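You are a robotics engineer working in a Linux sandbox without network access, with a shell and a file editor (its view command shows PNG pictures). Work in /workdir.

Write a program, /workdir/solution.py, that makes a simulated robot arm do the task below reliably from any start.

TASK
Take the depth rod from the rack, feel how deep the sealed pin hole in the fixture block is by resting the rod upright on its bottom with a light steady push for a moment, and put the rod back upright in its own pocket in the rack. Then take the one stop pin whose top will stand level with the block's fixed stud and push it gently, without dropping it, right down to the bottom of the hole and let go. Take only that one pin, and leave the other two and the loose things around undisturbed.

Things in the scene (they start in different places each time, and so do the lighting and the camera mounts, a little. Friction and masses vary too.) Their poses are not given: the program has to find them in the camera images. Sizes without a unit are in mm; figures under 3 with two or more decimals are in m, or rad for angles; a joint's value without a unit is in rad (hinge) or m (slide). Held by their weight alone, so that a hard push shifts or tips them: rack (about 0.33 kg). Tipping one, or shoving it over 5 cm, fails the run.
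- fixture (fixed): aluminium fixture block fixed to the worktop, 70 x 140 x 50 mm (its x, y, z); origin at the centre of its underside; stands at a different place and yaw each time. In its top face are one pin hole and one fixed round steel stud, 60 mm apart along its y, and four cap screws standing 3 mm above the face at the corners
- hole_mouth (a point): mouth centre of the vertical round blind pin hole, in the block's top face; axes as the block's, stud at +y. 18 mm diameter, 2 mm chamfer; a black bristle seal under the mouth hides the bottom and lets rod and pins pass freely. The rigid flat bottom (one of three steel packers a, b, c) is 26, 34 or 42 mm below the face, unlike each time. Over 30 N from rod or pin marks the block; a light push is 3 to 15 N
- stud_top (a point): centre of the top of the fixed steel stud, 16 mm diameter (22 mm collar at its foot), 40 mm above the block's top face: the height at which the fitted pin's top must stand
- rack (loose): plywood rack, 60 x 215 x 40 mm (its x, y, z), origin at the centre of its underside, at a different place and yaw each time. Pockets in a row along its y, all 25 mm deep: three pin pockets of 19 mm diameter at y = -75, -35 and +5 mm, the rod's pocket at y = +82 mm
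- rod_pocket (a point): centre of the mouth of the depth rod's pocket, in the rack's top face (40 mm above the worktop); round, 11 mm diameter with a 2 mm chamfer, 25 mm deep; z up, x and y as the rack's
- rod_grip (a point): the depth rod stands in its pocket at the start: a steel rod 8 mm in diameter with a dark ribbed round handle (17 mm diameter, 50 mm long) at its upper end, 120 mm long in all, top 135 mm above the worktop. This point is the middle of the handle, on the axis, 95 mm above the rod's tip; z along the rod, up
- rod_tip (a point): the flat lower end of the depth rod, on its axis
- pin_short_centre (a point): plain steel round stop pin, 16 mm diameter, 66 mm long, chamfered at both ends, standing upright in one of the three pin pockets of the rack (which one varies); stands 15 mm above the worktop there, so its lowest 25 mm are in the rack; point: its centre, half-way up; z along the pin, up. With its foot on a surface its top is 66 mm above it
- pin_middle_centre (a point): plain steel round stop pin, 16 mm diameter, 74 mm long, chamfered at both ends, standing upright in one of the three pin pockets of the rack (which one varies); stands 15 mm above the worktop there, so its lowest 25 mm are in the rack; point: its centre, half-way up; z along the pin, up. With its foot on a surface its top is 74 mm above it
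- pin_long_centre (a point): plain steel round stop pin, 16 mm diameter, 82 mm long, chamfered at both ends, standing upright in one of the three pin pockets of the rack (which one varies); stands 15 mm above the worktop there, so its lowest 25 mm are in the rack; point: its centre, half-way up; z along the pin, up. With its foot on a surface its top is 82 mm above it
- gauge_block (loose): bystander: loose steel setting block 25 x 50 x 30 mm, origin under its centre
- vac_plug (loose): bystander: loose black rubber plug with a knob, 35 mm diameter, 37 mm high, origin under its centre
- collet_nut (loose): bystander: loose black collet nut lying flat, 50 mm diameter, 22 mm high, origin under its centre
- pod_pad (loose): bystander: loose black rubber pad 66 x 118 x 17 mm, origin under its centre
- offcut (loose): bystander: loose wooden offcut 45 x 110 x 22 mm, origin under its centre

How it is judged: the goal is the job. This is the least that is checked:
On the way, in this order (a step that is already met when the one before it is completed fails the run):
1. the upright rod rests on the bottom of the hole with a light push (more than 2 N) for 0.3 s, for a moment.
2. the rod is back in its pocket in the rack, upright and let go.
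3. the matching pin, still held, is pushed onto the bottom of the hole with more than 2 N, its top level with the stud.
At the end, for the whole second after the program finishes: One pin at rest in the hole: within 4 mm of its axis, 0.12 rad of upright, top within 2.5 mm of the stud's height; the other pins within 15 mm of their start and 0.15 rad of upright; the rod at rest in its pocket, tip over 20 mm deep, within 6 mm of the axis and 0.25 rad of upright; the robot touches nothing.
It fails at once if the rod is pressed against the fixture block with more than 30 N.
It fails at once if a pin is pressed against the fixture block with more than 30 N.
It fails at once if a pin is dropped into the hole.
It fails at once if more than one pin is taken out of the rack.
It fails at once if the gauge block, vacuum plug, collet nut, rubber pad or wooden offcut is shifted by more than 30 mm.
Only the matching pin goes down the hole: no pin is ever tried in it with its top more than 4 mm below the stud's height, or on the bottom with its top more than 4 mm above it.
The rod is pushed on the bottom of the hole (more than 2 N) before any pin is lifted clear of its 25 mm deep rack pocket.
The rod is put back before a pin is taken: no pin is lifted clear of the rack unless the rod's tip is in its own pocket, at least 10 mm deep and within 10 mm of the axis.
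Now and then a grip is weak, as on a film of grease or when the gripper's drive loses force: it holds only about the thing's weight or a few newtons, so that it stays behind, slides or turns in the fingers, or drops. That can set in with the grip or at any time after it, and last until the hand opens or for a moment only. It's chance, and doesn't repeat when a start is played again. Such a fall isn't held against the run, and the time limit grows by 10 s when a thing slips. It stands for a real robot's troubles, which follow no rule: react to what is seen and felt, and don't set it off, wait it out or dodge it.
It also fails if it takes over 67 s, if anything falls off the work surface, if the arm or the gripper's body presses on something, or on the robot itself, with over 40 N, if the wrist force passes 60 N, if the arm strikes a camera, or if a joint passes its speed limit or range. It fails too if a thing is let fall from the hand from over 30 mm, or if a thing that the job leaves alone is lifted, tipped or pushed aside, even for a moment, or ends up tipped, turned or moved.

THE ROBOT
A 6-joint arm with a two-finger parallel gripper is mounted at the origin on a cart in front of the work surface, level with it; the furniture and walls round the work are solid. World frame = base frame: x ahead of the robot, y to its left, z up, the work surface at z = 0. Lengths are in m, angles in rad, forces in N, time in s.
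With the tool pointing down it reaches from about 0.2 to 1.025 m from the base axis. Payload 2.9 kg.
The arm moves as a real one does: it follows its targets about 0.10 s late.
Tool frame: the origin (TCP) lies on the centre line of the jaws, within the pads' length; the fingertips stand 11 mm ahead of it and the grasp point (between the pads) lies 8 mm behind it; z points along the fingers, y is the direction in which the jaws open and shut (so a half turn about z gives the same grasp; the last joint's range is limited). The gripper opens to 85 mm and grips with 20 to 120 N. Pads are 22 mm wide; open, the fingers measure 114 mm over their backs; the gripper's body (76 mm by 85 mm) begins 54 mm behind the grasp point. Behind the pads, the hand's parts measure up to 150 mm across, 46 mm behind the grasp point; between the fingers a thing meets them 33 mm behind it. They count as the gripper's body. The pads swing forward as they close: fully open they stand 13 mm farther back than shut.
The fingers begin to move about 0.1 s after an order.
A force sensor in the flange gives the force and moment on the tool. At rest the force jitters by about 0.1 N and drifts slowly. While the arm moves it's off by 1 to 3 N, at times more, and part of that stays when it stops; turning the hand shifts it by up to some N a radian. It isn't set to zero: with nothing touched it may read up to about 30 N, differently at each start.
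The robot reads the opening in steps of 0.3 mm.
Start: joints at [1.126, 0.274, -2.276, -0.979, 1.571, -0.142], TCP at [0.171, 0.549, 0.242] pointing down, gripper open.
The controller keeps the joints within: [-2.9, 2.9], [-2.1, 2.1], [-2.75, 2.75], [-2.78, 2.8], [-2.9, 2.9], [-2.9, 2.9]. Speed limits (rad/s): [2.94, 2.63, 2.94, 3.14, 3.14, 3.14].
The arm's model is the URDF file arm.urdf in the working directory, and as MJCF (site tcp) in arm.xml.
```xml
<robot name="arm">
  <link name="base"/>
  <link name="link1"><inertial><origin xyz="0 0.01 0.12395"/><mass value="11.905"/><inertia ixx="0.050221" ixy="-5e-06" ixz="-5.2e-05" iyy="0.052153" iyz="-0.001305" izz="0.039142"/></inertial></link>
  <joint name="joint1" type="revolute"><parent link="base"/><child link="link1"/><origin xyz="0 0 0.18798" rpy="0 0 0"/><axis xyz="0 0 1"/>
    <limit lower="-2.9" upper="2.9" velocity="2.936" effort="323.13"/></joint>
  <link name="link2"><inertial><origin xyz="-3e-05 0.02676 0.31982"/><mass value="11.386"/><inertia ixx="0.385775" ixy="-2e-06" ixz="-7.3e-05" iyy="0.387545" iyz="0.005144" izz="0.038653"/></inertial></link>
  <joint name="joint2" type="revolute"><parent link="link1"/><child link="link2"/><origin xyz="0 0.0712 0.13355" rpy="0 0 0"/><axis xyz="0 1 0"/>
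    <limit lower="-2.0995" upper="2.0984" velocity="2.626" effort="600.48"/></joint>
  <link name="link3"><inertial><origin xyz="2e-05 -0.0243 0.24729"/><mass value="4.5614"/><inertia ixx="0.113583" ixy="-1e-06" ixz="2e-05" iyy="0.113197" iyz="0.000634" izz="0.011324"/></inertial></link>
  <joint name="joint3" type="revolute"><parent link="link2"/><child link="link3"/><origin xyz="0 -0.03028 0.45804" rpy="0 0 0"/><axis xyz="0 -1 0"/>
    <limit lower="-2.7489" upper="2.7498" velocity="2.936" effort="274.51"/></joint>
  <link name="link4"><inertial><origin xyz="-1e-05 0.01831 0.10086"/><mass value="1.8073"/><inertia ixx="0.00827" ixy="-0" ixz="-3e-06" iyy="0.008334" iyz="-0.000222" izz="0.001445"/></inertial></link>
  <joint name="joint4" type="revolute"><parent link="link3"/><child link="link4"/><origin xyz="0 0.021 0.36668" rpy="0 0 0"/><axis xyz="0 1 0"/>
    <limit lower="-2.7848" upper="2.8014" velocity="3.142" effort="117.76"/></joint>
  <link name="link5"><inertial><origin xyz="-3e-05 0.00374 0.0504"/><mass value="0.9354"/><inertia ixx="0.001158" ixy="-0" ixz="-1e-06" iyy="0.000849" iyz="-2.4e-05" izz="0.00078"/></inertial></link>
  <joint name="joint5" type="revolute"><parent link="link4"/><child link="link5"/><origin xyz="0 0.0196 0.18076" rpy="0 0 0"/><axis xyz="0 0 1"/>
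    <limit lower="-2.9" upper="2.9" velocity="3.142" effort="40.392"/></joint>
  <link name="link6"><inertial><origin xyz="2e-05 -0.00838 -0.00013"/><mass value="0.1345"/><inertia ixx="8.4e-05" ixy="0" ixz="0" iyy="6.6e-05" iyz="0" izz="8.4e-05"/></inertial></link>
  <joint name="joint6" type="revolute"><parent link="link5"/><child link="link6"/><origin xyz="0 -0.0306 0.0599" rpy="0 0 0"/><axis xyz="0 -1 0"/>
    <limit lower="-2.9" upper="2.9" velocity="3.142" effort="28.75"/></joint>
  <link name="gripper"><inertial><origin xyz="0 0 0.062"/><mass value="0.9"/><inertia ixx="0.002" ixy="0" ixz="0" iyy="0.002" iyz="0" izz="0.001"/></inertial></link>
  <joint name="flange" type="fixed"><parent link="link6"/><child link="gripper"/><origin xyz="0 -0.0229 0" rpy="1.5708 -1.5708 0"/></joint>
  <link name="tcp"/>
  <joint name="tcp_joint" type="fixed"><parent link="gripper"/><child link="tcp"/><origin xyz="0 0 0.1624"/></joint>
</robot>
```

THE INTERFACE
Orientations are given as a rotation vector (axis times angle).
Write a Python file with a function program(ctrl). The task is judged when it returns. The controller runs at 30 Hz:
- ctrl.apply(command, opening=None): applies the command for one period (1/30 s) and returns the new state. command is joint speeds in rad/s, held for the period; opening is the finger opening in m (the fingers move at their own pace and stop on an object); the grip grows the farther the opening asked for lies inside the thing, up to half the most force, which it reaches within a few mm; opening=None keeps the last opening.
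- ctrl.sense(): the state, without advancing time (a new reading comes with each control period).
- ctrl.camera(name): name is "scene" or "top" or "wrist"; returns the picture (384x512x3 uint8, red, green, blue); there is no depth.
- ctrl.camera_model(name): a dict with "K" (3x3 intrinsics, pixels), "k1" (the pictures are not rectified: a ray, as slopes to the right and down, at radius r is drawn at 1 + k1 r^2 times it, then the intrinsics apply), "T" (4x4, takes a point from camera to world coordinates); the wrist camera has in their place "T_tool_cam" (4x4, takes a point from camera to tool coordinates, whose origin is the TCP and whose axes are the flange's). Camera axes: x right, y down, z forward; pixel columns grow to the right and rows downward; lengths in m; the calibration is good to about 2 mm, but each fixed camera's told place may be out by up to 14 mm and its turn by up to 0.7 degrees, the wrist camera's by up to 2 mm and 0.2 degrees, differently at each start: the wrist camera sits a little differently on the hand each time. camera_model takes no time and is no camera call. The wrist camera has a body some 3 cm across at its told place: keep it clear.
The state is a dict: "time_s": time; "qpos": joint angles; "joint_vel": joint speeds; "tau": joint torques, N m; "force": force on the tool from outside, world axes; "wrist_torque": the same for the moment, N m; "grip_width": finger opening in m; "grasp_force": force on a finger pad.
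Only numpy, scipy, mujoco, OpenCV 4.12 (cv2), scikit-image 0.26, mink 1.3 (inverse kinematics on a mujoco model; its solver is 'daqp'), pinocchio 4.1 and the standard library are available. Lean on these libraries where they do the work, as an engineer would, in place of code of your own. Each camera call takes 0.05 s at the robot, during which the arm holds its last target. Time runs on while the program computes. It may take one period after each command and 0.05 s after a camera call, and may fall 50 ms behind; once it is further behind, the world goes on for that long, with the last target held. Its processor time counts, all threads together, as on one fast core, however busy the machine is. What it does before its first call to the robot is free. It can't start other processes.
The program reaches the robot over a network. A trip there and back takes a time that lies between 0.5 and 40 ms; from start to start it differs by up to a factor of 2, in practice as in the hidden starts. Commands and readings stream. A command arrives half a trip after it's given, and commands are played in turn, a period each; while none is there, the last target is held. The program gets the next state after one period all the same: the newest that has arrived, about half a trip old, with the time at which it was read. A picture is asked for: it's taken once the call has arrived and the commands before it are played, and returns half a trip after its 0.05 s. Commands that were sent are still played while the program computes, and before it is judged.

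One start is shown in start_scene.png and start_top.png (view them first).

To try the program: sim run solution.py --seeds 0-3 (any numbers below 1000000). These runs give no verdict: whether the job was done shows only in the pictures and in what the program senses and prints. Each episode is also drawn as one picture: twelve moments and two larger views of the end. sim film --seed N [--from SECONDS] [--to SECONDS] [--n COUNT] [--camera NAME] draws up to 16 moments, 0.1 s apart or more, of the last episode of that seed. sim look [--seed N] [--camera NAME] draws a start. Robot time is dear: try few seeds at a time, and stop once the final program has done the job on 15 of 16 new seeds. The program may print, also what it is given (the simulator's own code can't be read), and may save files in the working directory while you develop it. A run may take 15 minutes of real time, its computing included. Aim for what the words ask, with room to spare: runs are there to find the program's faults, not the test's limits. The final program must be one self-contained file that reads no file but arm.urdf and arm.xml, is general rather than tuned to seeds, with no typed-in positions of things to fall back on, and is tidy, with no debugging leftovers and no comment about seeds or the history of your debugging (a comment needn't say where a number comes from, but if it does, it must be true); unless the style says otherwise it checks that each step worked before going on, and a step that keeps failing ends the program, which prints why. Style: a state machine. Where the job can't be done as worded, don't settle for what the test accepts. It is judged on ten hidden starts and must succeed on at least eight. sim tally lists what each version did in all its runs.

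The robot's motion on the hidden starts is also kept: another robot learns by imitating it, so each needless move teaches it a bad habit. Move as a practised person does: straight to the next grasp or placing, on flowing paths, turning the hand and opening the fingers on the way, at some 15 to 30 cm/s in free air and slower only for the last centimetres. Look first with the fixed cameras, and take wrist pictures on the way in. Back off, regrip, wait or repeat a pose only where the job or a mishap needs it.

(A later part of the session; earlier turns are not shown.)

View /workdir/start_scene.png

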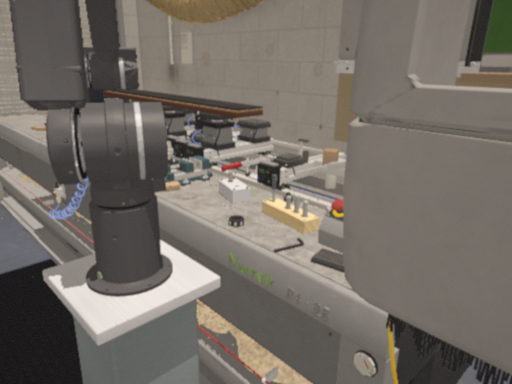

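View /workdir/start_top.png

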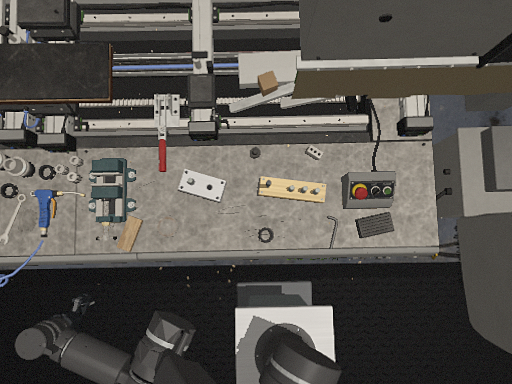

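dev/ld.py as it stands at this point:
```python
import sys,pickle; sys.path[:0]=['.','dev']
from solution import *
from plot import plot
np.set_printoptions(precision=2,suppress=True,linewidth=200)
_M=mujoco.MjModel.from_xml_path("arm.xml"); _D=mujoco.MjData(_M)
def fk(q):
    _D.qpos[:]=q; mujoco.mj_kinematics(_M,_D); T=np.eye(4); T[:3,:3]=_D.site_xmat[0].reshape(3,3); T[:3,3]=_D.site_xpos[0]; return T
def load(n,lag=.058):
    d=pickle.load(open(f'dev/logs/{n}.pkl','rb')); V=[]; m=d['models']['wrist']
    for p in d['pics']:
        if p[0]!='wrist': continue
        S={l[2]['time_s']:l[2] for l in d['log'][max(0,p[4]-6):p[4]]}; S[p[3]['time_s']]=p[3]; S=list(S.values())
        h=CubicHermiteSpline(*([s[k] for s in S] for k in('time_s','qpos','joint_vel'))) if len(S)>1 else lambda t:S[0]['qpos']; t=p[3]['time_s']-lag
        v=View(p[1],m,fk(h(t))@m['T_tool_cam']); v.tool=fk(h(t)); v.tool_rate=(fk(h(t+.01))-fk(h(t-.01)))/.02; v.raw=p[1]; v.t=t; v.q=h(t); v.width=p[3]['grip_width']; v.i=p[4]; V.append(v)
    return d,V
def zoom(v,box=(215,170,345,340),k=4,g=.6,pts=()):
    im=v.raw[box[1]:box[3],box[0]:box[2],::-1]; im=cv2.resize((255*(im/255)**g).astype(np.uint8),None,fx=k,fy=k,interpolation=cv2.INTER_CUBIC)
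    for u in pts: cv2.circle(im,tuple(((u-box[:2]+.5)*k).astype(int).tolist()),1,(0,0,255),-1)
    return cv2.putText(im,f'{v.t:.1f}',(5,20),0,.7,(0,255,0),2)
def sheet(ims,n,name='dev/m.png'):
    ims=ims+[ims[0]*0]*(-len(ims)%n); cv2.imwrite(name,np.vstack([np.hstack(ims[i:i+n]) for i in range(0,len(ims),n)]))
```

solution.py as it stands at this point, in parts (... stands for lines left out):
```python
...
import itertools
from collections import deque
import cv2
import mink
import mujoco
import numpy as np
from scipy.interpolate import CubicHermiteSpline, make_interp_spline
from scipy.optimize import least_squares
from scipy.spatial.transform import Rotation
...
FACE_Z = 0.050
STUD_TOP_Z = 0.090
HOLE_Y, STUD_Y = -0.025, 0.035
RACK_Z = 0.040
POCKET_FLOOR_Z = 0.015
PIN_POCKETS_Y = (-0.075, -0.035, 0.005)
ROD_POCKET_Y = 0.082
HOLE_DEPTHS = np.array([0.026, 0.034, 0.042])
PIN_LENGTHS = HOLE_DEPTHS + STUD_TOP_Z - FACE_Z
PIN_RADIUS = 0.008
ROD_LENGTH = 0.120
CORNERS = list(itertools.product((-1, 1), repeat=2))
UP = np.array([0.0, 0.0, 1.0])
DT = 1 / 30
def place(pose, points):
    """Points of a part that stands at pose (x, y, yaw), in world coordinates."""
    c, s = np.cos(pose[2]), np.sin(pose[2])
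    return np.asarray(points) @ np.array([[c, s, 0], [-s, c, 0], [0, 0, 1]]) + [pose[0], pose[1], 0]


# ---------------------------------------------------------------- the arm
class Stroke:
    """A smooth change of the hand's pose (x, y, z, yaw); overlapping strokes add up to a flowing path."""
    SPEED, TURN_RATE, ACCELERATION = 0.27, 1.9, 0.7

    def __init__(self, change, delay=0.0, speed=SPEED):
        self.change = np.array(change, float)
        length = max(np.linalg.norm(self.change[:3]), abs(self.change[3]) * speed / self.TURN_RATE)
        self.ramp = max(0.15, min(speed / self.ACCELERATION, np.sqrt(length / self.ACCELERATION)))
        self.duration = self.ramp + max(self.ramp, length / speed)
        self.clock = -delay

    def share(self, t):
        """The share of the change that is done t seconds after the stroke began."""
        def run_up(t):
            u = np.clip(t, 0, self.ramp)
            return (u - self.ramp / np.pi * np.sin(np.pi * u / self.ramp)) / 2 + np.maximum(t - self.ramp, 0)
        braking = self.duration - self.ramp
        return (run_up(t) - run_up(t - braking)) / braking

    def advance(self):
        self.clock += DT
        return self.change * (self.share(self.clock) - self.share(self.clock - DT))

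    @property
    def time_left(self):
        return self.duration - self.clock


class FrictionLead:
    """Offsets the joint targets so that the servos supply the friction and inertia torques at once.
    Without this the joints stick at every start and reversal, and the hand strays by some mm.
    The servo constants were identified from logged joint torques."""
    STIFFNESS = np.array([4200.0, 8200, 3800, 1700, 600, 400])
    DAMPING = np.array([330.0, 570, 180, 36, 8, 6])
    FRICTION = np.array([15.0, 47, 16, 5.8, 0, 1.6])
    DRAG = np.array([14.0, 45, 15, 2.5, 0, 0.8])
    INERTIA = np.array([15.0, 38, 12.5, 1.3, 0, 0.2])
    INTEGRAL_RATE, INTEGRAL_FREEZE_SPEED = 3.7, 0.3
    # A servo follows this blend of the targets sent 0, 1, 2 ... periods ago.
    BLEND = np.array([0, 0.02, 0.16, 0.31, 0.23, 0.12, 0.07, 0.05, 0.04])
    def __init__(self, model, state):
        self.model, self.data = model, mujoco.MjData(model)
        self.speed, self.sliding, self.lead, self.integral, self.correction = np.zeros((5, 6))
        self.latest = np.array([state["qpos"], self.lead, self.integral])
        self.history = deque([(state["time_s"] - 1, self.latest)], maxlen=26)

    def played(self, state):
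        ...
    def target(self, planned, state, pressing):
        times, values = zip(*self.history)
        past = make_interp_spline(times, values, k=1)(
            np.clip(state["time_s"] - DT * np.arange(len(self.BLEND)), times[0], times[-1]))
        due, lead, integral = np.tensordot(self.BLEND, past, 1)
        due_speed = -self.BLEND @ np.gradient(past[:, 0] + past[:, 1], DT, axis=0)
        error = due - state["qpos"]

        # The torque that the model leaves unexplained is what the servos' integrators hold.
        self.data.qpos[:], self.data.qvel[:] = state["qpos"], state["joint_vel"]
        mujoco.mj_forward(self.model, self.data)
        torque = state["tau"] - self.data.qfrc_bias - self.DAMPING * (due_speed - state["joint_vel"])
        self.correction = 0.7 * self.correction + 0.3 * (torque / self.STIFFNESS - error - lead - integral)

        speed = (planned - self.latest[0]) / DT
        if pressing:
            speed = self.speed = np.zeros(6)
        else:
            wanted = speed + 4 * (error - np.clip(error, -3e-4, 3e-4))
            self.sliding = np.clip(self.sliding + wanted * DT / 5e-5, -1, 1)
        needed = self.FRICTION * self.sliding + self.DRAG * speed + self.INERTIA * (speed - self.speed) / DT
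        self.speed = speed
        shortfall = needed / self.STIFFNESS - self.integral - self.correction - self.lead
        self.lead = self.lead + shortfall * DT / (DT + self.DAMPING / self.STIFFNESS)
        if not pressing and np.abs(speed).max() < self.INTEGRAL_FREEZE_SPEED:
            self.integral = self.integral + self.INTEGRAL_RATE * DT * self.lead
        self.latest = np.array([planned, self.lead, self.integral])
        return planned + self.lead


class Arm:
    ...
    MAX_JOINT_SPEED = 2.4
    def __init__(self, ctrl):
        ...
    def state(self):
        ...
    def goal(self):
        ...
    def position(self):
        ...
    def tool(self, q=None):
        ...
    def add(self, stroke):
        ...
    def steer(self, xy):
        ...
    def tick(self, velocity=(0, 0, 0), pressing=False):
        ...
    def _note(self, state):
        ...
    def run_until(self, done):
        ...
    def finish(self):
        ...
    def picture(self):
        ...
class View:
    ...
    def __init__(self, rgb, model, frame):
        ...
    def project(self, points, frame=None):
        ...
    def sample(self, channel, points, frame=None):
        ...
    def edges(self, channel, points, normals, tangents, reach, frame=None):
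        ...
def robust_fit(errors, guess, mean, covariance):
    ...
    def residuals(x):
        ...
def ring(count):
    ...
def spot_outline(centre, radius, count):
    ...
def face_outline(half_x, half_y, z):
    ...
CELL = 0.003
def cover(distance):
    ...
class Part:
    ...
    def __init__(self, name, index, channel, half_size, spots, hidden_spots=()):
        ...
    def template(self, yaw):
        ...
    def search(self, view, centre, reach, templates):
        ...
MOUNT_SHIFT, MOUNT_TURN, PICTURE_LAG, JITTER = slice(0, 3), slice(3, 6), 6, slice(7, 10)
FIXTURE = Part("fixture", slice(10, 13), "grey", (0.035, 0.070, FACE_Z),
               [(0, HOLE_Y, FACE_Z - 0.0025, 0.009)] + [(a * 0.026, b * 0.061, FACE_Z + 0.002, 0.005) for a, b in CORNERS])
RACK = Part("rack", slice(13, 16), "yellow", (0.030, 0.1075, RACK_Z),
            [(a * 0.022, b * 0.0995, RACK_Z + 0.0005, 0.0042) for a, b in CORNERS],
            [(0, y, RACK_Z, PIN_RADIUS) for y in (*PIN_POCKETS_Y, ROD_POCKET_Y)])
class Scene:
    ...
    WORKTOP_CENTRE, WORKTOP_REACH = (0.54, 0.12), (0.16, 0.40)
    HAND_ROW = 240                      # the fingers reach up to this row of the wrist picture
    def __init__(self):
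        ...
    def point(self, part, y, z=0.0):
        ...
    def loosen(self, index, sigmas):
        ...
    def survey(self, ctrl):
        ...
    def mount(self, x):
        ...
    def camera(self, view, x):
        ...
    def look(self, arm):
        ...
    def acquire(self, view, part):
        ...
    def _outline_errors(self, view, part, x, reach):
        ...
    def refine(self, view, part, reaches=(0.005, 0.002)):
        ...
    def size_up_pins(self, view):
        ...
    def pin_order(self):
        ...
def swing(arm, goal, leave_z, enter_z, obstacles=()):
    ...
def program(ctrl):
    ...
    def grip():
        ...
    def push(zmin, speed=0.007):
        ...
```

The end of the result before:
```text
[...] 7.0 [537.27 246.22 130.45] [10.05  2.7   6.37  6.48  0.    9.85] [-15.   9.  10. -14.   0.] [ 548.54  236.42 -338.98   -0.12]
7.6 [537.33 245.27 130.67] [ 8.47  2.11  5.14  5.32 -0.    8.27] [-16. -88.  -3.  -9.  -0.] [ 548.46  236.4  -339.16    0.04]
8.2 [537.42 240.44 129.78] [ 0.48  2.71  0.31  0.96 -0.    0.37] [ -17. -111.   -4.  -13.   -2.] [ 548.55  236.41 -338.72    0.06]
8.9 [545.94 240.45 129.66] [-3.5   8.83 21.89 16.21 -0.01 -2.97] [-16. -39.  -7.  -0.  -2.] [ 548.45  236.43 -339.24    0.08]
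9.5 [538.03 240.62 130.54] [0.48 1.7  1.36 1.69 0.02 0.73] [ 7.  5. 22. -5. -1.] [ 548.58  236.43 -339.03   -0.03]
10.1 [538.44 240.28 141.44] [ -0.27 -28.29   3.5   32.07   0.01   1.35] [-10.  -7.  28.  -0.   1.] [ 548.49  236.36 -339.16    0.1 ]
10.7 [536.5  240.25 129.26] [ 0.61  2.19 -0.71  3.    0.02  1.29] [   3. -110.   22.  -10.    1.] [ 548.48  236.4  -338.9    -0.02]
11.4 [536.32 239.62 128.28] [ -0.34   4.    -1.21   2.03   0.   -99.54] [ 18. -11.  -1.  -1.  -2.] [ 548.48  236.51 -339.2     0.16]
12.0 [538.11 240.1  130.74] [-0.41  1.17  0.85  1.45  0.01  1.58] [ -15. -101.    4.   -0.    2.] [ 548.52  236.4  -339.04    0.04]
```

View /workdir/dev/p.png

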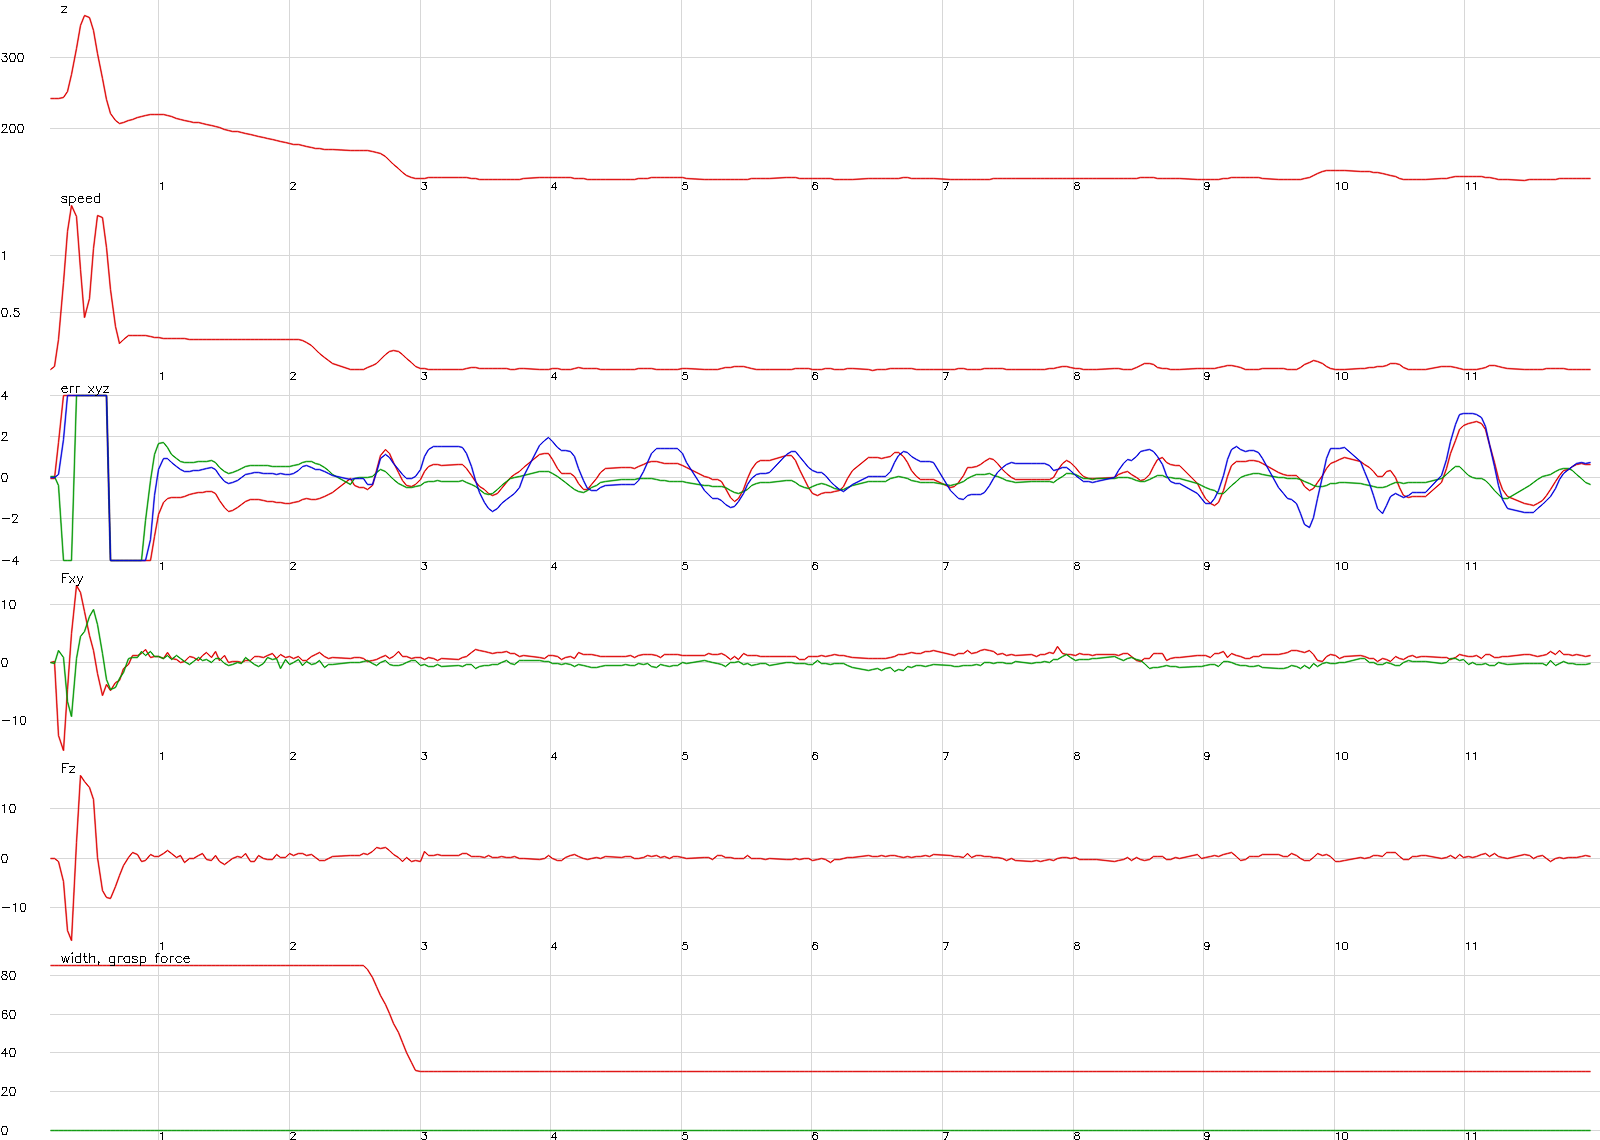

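```bash
cd /workdir; cat > dev/fake.py <<'E'
from ld import *
class Fake:
    """local stand-in for the arm's servo, built from the logs"""
    def __init__(s,q0,delay=.036,floor=None,ki=3.7,tf=.055,fs=1.,kc=3e4):
        s.m=mujoco.MjModel.from_xml_path('arm.xml'); s.d=mujoco.MjData(s.m); s.q=np.array(q0); s.v=np.zeros(6); s.t=0; s.T=[-1]; s.Q=[s.q.copy()]; s.f=s.q.copy(); s.I=np.zeros(6); s.u=np.zeros(6)
        s.delay,s.floor,s.ki,s.tf,s.F,s.kc=delay,floor,ki,tf,0,kc
        s.Kp=np.array([4200.,8200,3800,1700,600,400]); s.Kd=np.array([330.,570,180,36,8,6]); s.Fc=fs*np.array([16,49.5,16.8,6.4,2,1.8]); s.b=np.array([14,45,15,2.5,1,.8]); s.run(1/240)
    def run(s,T):
        h=1/480; J=np.zeros((3,6)); M=np.zeros((6,6))
        for _ in range(round(T/h)):
            s.t+=h; Q=np.array(s.Q[-12:]); tg=np.array([np.interp(s.t-s.delay-1/30,s.T[-12:],Q[:,j]) for j in range(6)])
            vf=(tg-s.f)/s.tf; s.f+=vf*h; s.d.qpos[:]=s.q; s.d.qvel[:]=s.v; mujoco.mj_forward(s.m,s.d)
            for j in range(6): mujoco.mj_mulM(s.m,s.d,M[j],np.eye(6)[j])
            mujoco.mj_jacSite(s.m,s.d,J,None,0); s.F=0 if s.floor is None else max(0,s.floor-s.d.site_xpos[0,2])*s.kc
            if abs(s.v).max()<.3 and s.F<5: s.I+=s.ki*h*(s.f-s.q)
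            s.u=s.Kp*(s.f+s.I-s.q)+s.Kd*(vf-s.v); p=M@s.v+h*(s.u-s.b*s.v+J[2]*s.F); v=s.v.copy()
            for it in range(3):
                for j in range(6):
                    r=p[j]-M[j]@v+M[j,j]*v[j]; v[j]=np.sign(r)*max(0,abs(r)-h*s.Fc[j])/M[j,j]
            s.v=v; s.q=s.q+h*v
    def sense(s): return dict(time_s=s.t,qpos=s.q+1e-5*np.random.randn(6),joint_vel=s.v+6e-4*np.random.randn(6),tau=s.u+s.d.qfrc_bias,force=np.array([0,0,s.F])+.12*np.random.randn(3),grip_width=.0145,grasp_force=58.)
    def apply(s,c,o=None):
        s.T+=[s.t,s.t+1/30]; s.Q+=[s.Q[-1],s.Q[-1]+np.array(c)/30]; s.run(1/30); return s.sense()
    def camera(s,n): s.run(1/12)
if __name__=='__main__':
    d,_=load(4); L=d['log']
    for kw in [{},dict(ki=3),dict(ki=4.3),dict(delay=.028,tf=.06),dict(delay=.044,tf=.05)]:
        f=Fake(L[0][2]['qpos'],**kw); E=[]; U=[]
        for i,l in enumerate(L):
            if i: f.run(l[2]['time_s']-L[i-1][2]['time_s']-1/30)
            s=f.apply(l[3]); E.append(s['qpos']-l[2]['qpos']); U.append(s['tau']-l[2]['tau'])
        print(kw,np.std(E[70:],0)*1e3,np.std(U[70:],0))
E
python dev/fake.py
```

```text
{} [0.34 0.98 0.42 1.19 0.09 1.55] [1.71 7.06 2.34 0.72 0.25 0.26]
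{'ki': 3} [0.66 1.13 0.67 1.19 0.17 1.57] [3.25 8.46 2.78 0.83 0.22 0.27]
{'ki': 4.3} [0.28 1.09 0.87 1.29 0.01 1.62] [1.54 7.5  3.88 0.81 0.22 0.27]
{'delay': 0.028, 'tf': 0.06} [0.36 1.23 0.47 1.46 0.09 1.9 ] [1.92 8.75 2.65 0.84 0.25 0.3 ]
{'delay': 0.044, 'tf': 0.05} [0.34 0.83 0.45 0.95 0.1  1.26] [1.71 6.5  2.3  0.65 0.25 0.24]
```

```bash
cd /workdir; sed -i 's/self.history = deque(\[(state\["time_s"\] - 1, self.latest)\], maxlen=26)/self.history = deque([(state["time_s"] - age, self.latest) for age in (1, 0)], maxlen=26)/' solution.py
cat > dev/f1.py <<'E'
from fake import *
from multiprocessing import Pool
Ls=[load(n)[0]['log'] for n in (4,3)]; Ls[1]=Ls[1][:108]
def go(kw):
    o=[]
    for L in Ls:
        f=Fake(L[0][2]['qpos'],**kw); E=[]; U=[]
        for i,l in enumerate(L):
            if i: f.run(l[2]['time_s']-L[i-1][2]['time_s']-1/30)
            s=f.apply(l[3]); E.append(s['qpos']-l[2]['qpos']); U.append(s['tau']-l[2]['tau'])
        o+=[np.median(np.abs(E[35:]),0)*1e3,np.median(np.abs(U[35:]),0)[:4]]
    return (kw,*o)
for r in Pool(4).map(go,[dict(ki=k,delay=d,tf=t) for k in (3.6,4) for d in(.036,.044,.052) for t in (.045,.055)]): print(*r)
E
python dev/f1.py
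```

```text
{'ki': 3.6, 'delay': 0.036, 'tf': 0.045} [0.3  0.83 0.58 0.56 0.02 0.45] [0.83 5.04 2.17 0.3 ] [5.4  3.79 1.91 1.21 0.01 0.59] [0.47 7.58 0.78 0.26]
{'ki': 3.6, 'delay': 0.036, 'tf': 0.055} [0.28 0.58 0.57 0.54 0.03 0.38] [0.6  3.59 1.24 0.3 ] [2.89 2.53 1.13 1.04 0.01 0.24] [0.43 5.34 0.64 0.2 ]
{'ki': 3.6, 'delay': 0.044, 'tf': 0.045} [0.29 0.76 0.55 0.47 0.02 0.43] [0.73 4.49 1.65 0.28] [3.48 2.68 1.46 1.03 0.01 0.31] [0.53 6.33 0.73 0.25]
{'ki': 3.6, 'delay': 0.044, 'tf': 0.055} [0.25 0.51 0.5  0.54 0.03 0.35] [0.64 2.84 0.9  0.2 ] [1.57 1.71 0.68 0.95 0.01 0.29] [0.49 3.92 0.61 0.14]
{'ki': 3.6, 'delay': 0.052, 'tf': 0.045} [0.28 0.68 0.49 0.44 0.02 0.37] [0.81 3.44 1.29 0.22] [3.02 1.71 0.95 0.94 0.01 0.31] [0.57 3.81 0.67 0.12]
{'ki': 3.6, 'delay': 0.052, 'tf': 0.055} [0.26 0.55 0.49 0.51 0.01 0.32] [0.8  3.26 0.75 0.24] [1.28 0.87 0.53 1.23 0.01 0.52] [0.52 4.27 0.59 0.12]
{'ki': 4, 'delay': 0.036, 'tf': 0.045} [0.31 0.62 0.86 0.46 0.03 0.57] [0.73 4.83 2.48 0.37] [5.45 3.58 2.06 1.3  0.01 0.83] [0.47 8.64 0.79 0.26]
{'ki': 4, 'delay': 0.036, 'tf': 0.055} [0.25 0.51 0.57 0.44 0.07 0.27] [0.57 2.96 1.47 0.25] [2.92 2.67 1.23 0.94 0.01 0.35] [0.43 5.89 0.65 0.18]
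{'ki': 4, 'delay': 0.044, 'tf': 0.045} [0.31 0.58 0.77 0.44 0.03 0.53] [0.69 4.08 2.15 0.32] [3.76 2.91 1.49 0.88 0.01 0.46] [0.53 6.5  0.76 0.27]
{'ki': 4, 'delay': 0.044, 'tf': 0.055} [0.22 0.43 0.53 0.43 0.07 0.23] [0.63 2.36 1.16 0.17] [1.87 1.46 0.79 0.88 0.01 0.18] [0.49 4.41 0.64 0.14]
{'ki': 4, 'delay': 0.052, 'tf': 0.045} [0.3  0.53 0.61 0.44 0.04 0.38] [0.77 2.88 1.7  0.23] [3.31 1.55 1.1  0.86 0.01 0.19] [0.53 3.83 0.71 0.16]
{'ki': 4, 'delay': 0.052, 'tf': 0.055} [0.23 0.4  0.48 0.4  0.07 0.17] [0.77 2.23 0.87 0.19] [1.19 0.74 0.91 1.08 0.01 0.34] [0.53 4.48 0.61 0.14]
```

```bash
cd /workdir; python - <<'E'
s=open('solution.py').read()
s=s.replace("self.correction = 0.7 * self.correction + 0.3 * (torque / self.STIFFNESS - error - lead - integral)","self.correction += self.TRUST * (torque / self.STIFFNESS - error - lead - integral - self.correction)")
s=s.replace("wanted = speed + 4 * (error - np.clip(error, -3e-4, 3e-4))","wanted = speed + self.GAIN * (error - np.clip(error, -self.DEAD_BAND, self.DEAD_BAND))").replace("DT / 5e-5","DT / self.REVERSAL")
s=s.replace("DT * self.lead\n","DT * (self.lead + error)\n").replace("= 3.7, 0.3\n","= 4.0, 0.3\n    TRUST, GAIN, DEAD_BAND, REVERSAL = 0.3, 4, 3e-4, 5e-5\n")
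open('solution.py','w').write(s)
E
sed -i 's/delay=.036,floor=None,ki=3.7/delay=.046,floor=None,ki=4/' dev/fake.py
cat > dev/f2.py <<'E'
from fake import *
from multiprocessing import Pool
q0=load(3)[0]['log'][110][2]['qpos']; FC=np.array([16,49.5,16.8,6.4,0,1.8])
def go(p,kw={},show=False):
    C=FrictionLead; C.FRICTION=FC*p[0]; C.TRUST,C.GAIN,C.DEAD_BAND,C.REVERSAL=p[1:5]; np.random.seed(0)
    f=Fake(q0,**kw); a=Arm(f); log=[]; tk=a.tick
    def tick(*x,**k): tk(*x,**k); log.append(np.r_[f.t,a.pose[:3],a.position])
    a.tick=tick; g=a.goal; marks=[]
    for dg in([-.02,.17,.04,0],[0,0,.03,0],[0,-.11,-.03,1.57],[.04,.2,0,1.57]):
        u,c,d=swing(a,g+dg,.14,.155); a.run_until(lambda:c.time_left<.1); a.picture(); a.tick(); a.steer(a.goal[:2]+np.random.randn(2)*.001); a.finish()
        for i in range(25): a.tick([0,0,-.012]); marks+=[len(log)-1]*(i>3)
        for i in range(20): a.tick(); marks+=[len(log)-1]
    L=np.array(log); n=np.arange(len(L)); E=(L[:,4:]-np.array([np.interp(n-4,n,L[:,1+j]) for j in range(3)]).T)*1e3
    if show: plot([('z',[L[:,6]]),('err',E.T.clip(-3,3))],L[:,0],H=400)
    e=np.linalg.norm(E[marks,:2],axis=1); return np.sqrt((e**2).mean()),e.max()
def ev(p): return p,np.array([go(p),go(p,dict(delay=.038,fs=1.06)),go(p,dict(delay=.052,fs=.95))])
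if __name__=='__main__':
    R=Pool(4).map(ev,[(f,t,g,3e-4,r) for f in(.8,.9) for t in(.15,.4) for g in(0,1,4) for r in(5e-5,2e-4)])
    for p,r in sorted(R,key=lambda r:r[1][:,0].mean()): print(p,r.ravel())
    go(min(R,key=lambda r:r[1][:,0].mean())[0],show=True)
E
python dev/f2.py
```

View /workdir/dev/p.png

```text
(0.9, 0.4, 4, 0.0003, 0.0002) [0.4  1.83 0.49 1.38 0.36 1.73]
(0.9, 0.4, 4, 0.0003, 5e-05) [0.41 1.9  0.52 1.51 0.34 1.64]
(0.9, 0.15, 4, 0.0003, 0.0002) [0.39 1.84 0.59 1.79 0.34 1.71]
(0.9, 0.4, 1, 0.0003, 5e-05) [0.39 1.79 0.62 1.51 0.35 1.7 ]
(0.9, 0.15, 4, 0.0003, 5e-05) [0.4  1.84 0.62 2.09 0.34 1.66]
(0.9, 0.4, 1, 0.0003, 0.0002) [0.42 1.62 0.61 1.59 0.35 1.65]
(0.9, 0.15, 1, 0.0003, 0.0002) [0.4  1.66 0.69 1.72 0.33 1.58]
(0.9, 0.15, 1, 0.0003, 5e-05) [0.38 1.79 0.72 1.76 0.33 1.66]
(0.8, 0.15, 4, 0.0003, 0.0002) [0.6  1.65 0.82 1.91 0.39 1.61]
(0.8, 0.15, 4, 0.0003, 5e-05) [0.59 1.73 0.84 2.03 0.38 1.6 ]
(0.8, 0.4, 4, 0.0003, 0.0002) [0.62 1.63 0.74 1.42 0.44 1.66]
(0.8, 0.4, 4, 0.0003, 5e-05) [0.63 1.79 0.75 1.5  0.45 1.59]
(0.8, 0.15, 1, 0.0003, 5e-05) [0.62 1.64 0.94 1.89 0.37 1.58]
(0.8, 0.4, 1, 0.0003, 5e-05) [0.64 1.64 0.87 1.68 0.44 1.65]
(0.8, 0.15, 1, 0.0003, 0.0002) [0.63 1.89 0.92 1.98 0.41 1.47]
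(0.8, 0.4, 1, 0.0003, 0.0002) [0.65 1.87 0.86 1.8  0.47 1.56]
(0.9, 0.4, 0, 0.0003, 0.0002) [0.93 1.96 1.47 2.61 0.49 1.59]
(0.9, 0.15, 0, 0.0003, 0.0002) [0.93 1.92 1.71 3.02 0.39 1.51]
(0.9, 0.4, 0, 0.0003, 5e-05) [0.97 1.98 1.63 2.83 0.48 1.54]
(0.9, 0.15, 0, 0.0003, 5e-05) [0.94 1.93 1.82 3.2  0.38 1.46]
(0.8, 0.4, 0, 0.0003, 0.0002) [1.13 2.31 1.65 2.85 0.62 1.5 ]
(0.8, 0.15, 0, 0.0003, 0.0002) [1.1  2.28 1.88 3.29 0.48 1.42]
(0.8, 0.15, 0, 0.0003, 5e-05) [1.12 2.29 2.   3.48 0.46 1.41]
(0.8, 0.4, 0, 0.0003, 5e-05) [1.17 2.33 1.81 3.07 0.62 1.48]
```

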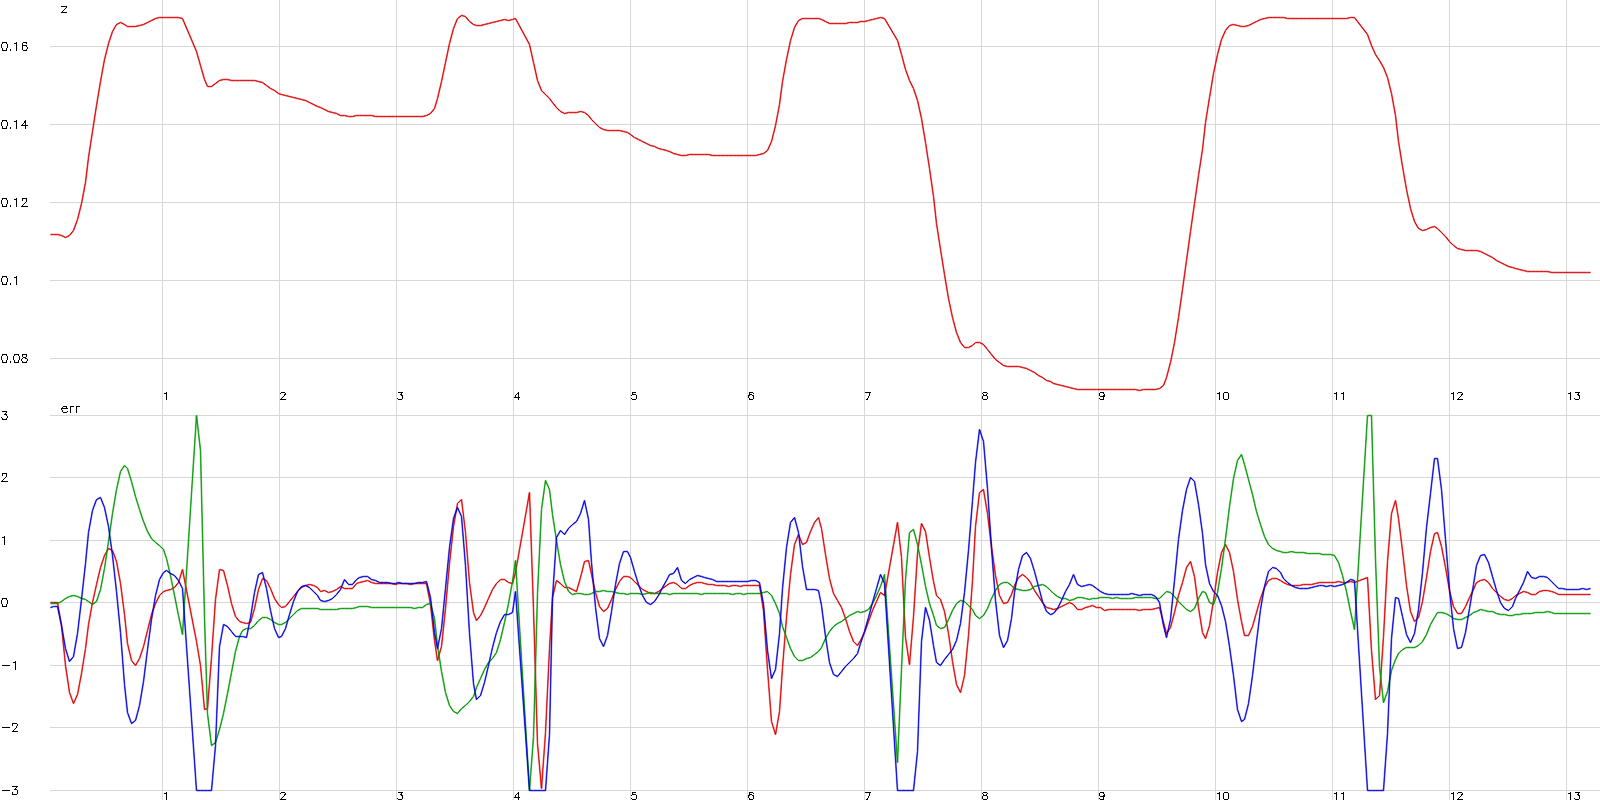

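```bash
cd /workdir; python - <<'E'
s=open('solution.py').read()
s=s.replace("""        needed = self.FRICTION * self.sliding + self.DRAG * speed + self.INERTIA * (speed - self.speed) / DT
        self.speed = speed
""","""        acceleration, inertial = (speed - self.speed) / DT, np.zeros(6)
        mujoco.mj_mulM(self.model, self.data, inertial, acceleration + self.AHEAD * (acceleration - self.acceleration))
        self.speed, self.acceleration = speed, acceleration
        needed = self.FRICTION * self.sliding + self.DRAG * speed + inertial
""").replace("    INERTIA = np.array([15.0, 38, 12.5, 1.3, 0, 0.2])\n","    AHEAD = 1\n").replace("self.speed, self.sliding, self.lead, self.integral, self.correction = np.zeros((5, 6))","self.speed, self.acceleration, self.sliding, self.lead, self.integral, self.correction = np.zeros((6, 6))")
s=s.replace("max(0.15, min(speed","max(self.MIN_RAMP, min(speed").replace("SPEED, TURN_RATE, ACCELERATION = 0.27, 1.9, 0.7","SPEED, TURN_RATE, ACCELERATION, MIN_RAMP = 0.27, 1.9, 0.5, 0.2")
open('solution.py','w').write(s)
s=open('dev/f2.py').read()
s=s.replace("np.random.seed(0)","np.random.seed(0); C.AHEAD=p[5]; C.REVERSAL=np.array([1,p[4],1,p[6],1,1])*2e-4")
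s=s.replace("[(f,t,g,3e-4,r) for f in(.8,.9) for t in(.15,.4) for g in(0,1,4) for r in(5e-5,2e-4)]","[(.9,t,3,3e-4,.5,a,r) for t in(.2,.4) for a in(0,1,1.5) for r in(1,3)]")
open('dev/f2.py','w').write(s)
E
python dev/f2.py
```

View /workdir/dev/p.png

```text
(0.9, 0.4, 3, 0.0003, 0.5, 1.5, 1) [0.31 0.63 0.43 0.81 0.26 0.85]
(0.9, 0.4, 3, 0.0003, 0.5, 1.5, 3) [0.31 0.63 0.43 0.81 0.26 0.84]
(0.9, 0.4, 3, 0.0003, 0.5, 1, 1) [0.3  0.82 0.45 0.81 0.27 1.08]
(0.9, 0.4, 3, 0.0003, 0.5, 1, 3) [0.3  0.83 0.45 0.81 0.28 1.13]
(0.9, 0.4, 3, 0.0003, 0.5, 0, 1) [0.3  1.21 0.45 1.08 0.3  1.5 ]
(0.9, 0.4, 3, 0.0003, 0.5, 0, 3) [0.3  1.21 0.45 1.08 0.3  1.51]
(0.9, 0.2, 3, 0.0003, 0.5, 1, 1) [0.3  0.82 0.48 0.87 0.28 1.03]
(0.9, 0.2, 3, 0.0003, 0.5, 0, 1) [0.3  1.35 0.46 1.18 0.3  1.44]
(0.9, 0.2, 3, 0.0003, 0.5, 1, 3) [0.3  0.83 0.48 0.87 0.28 1.08]
(0.9, 0.2, 3, 0.0003, 0.5, 0, 3) [0.3  1.36 0.46 1.18 0.3  1.46]
(0.9, 0.2, 3, 0.0003, 0.5, 1.5, 1) [0.32 0.65 0.47 0.86 0.29 0.82]
(0.9, 0.2, 3, 0.0003, 0.5, 1.5, 3) [0.32 0.66 0.47 0.86 0.29 0.82]
```

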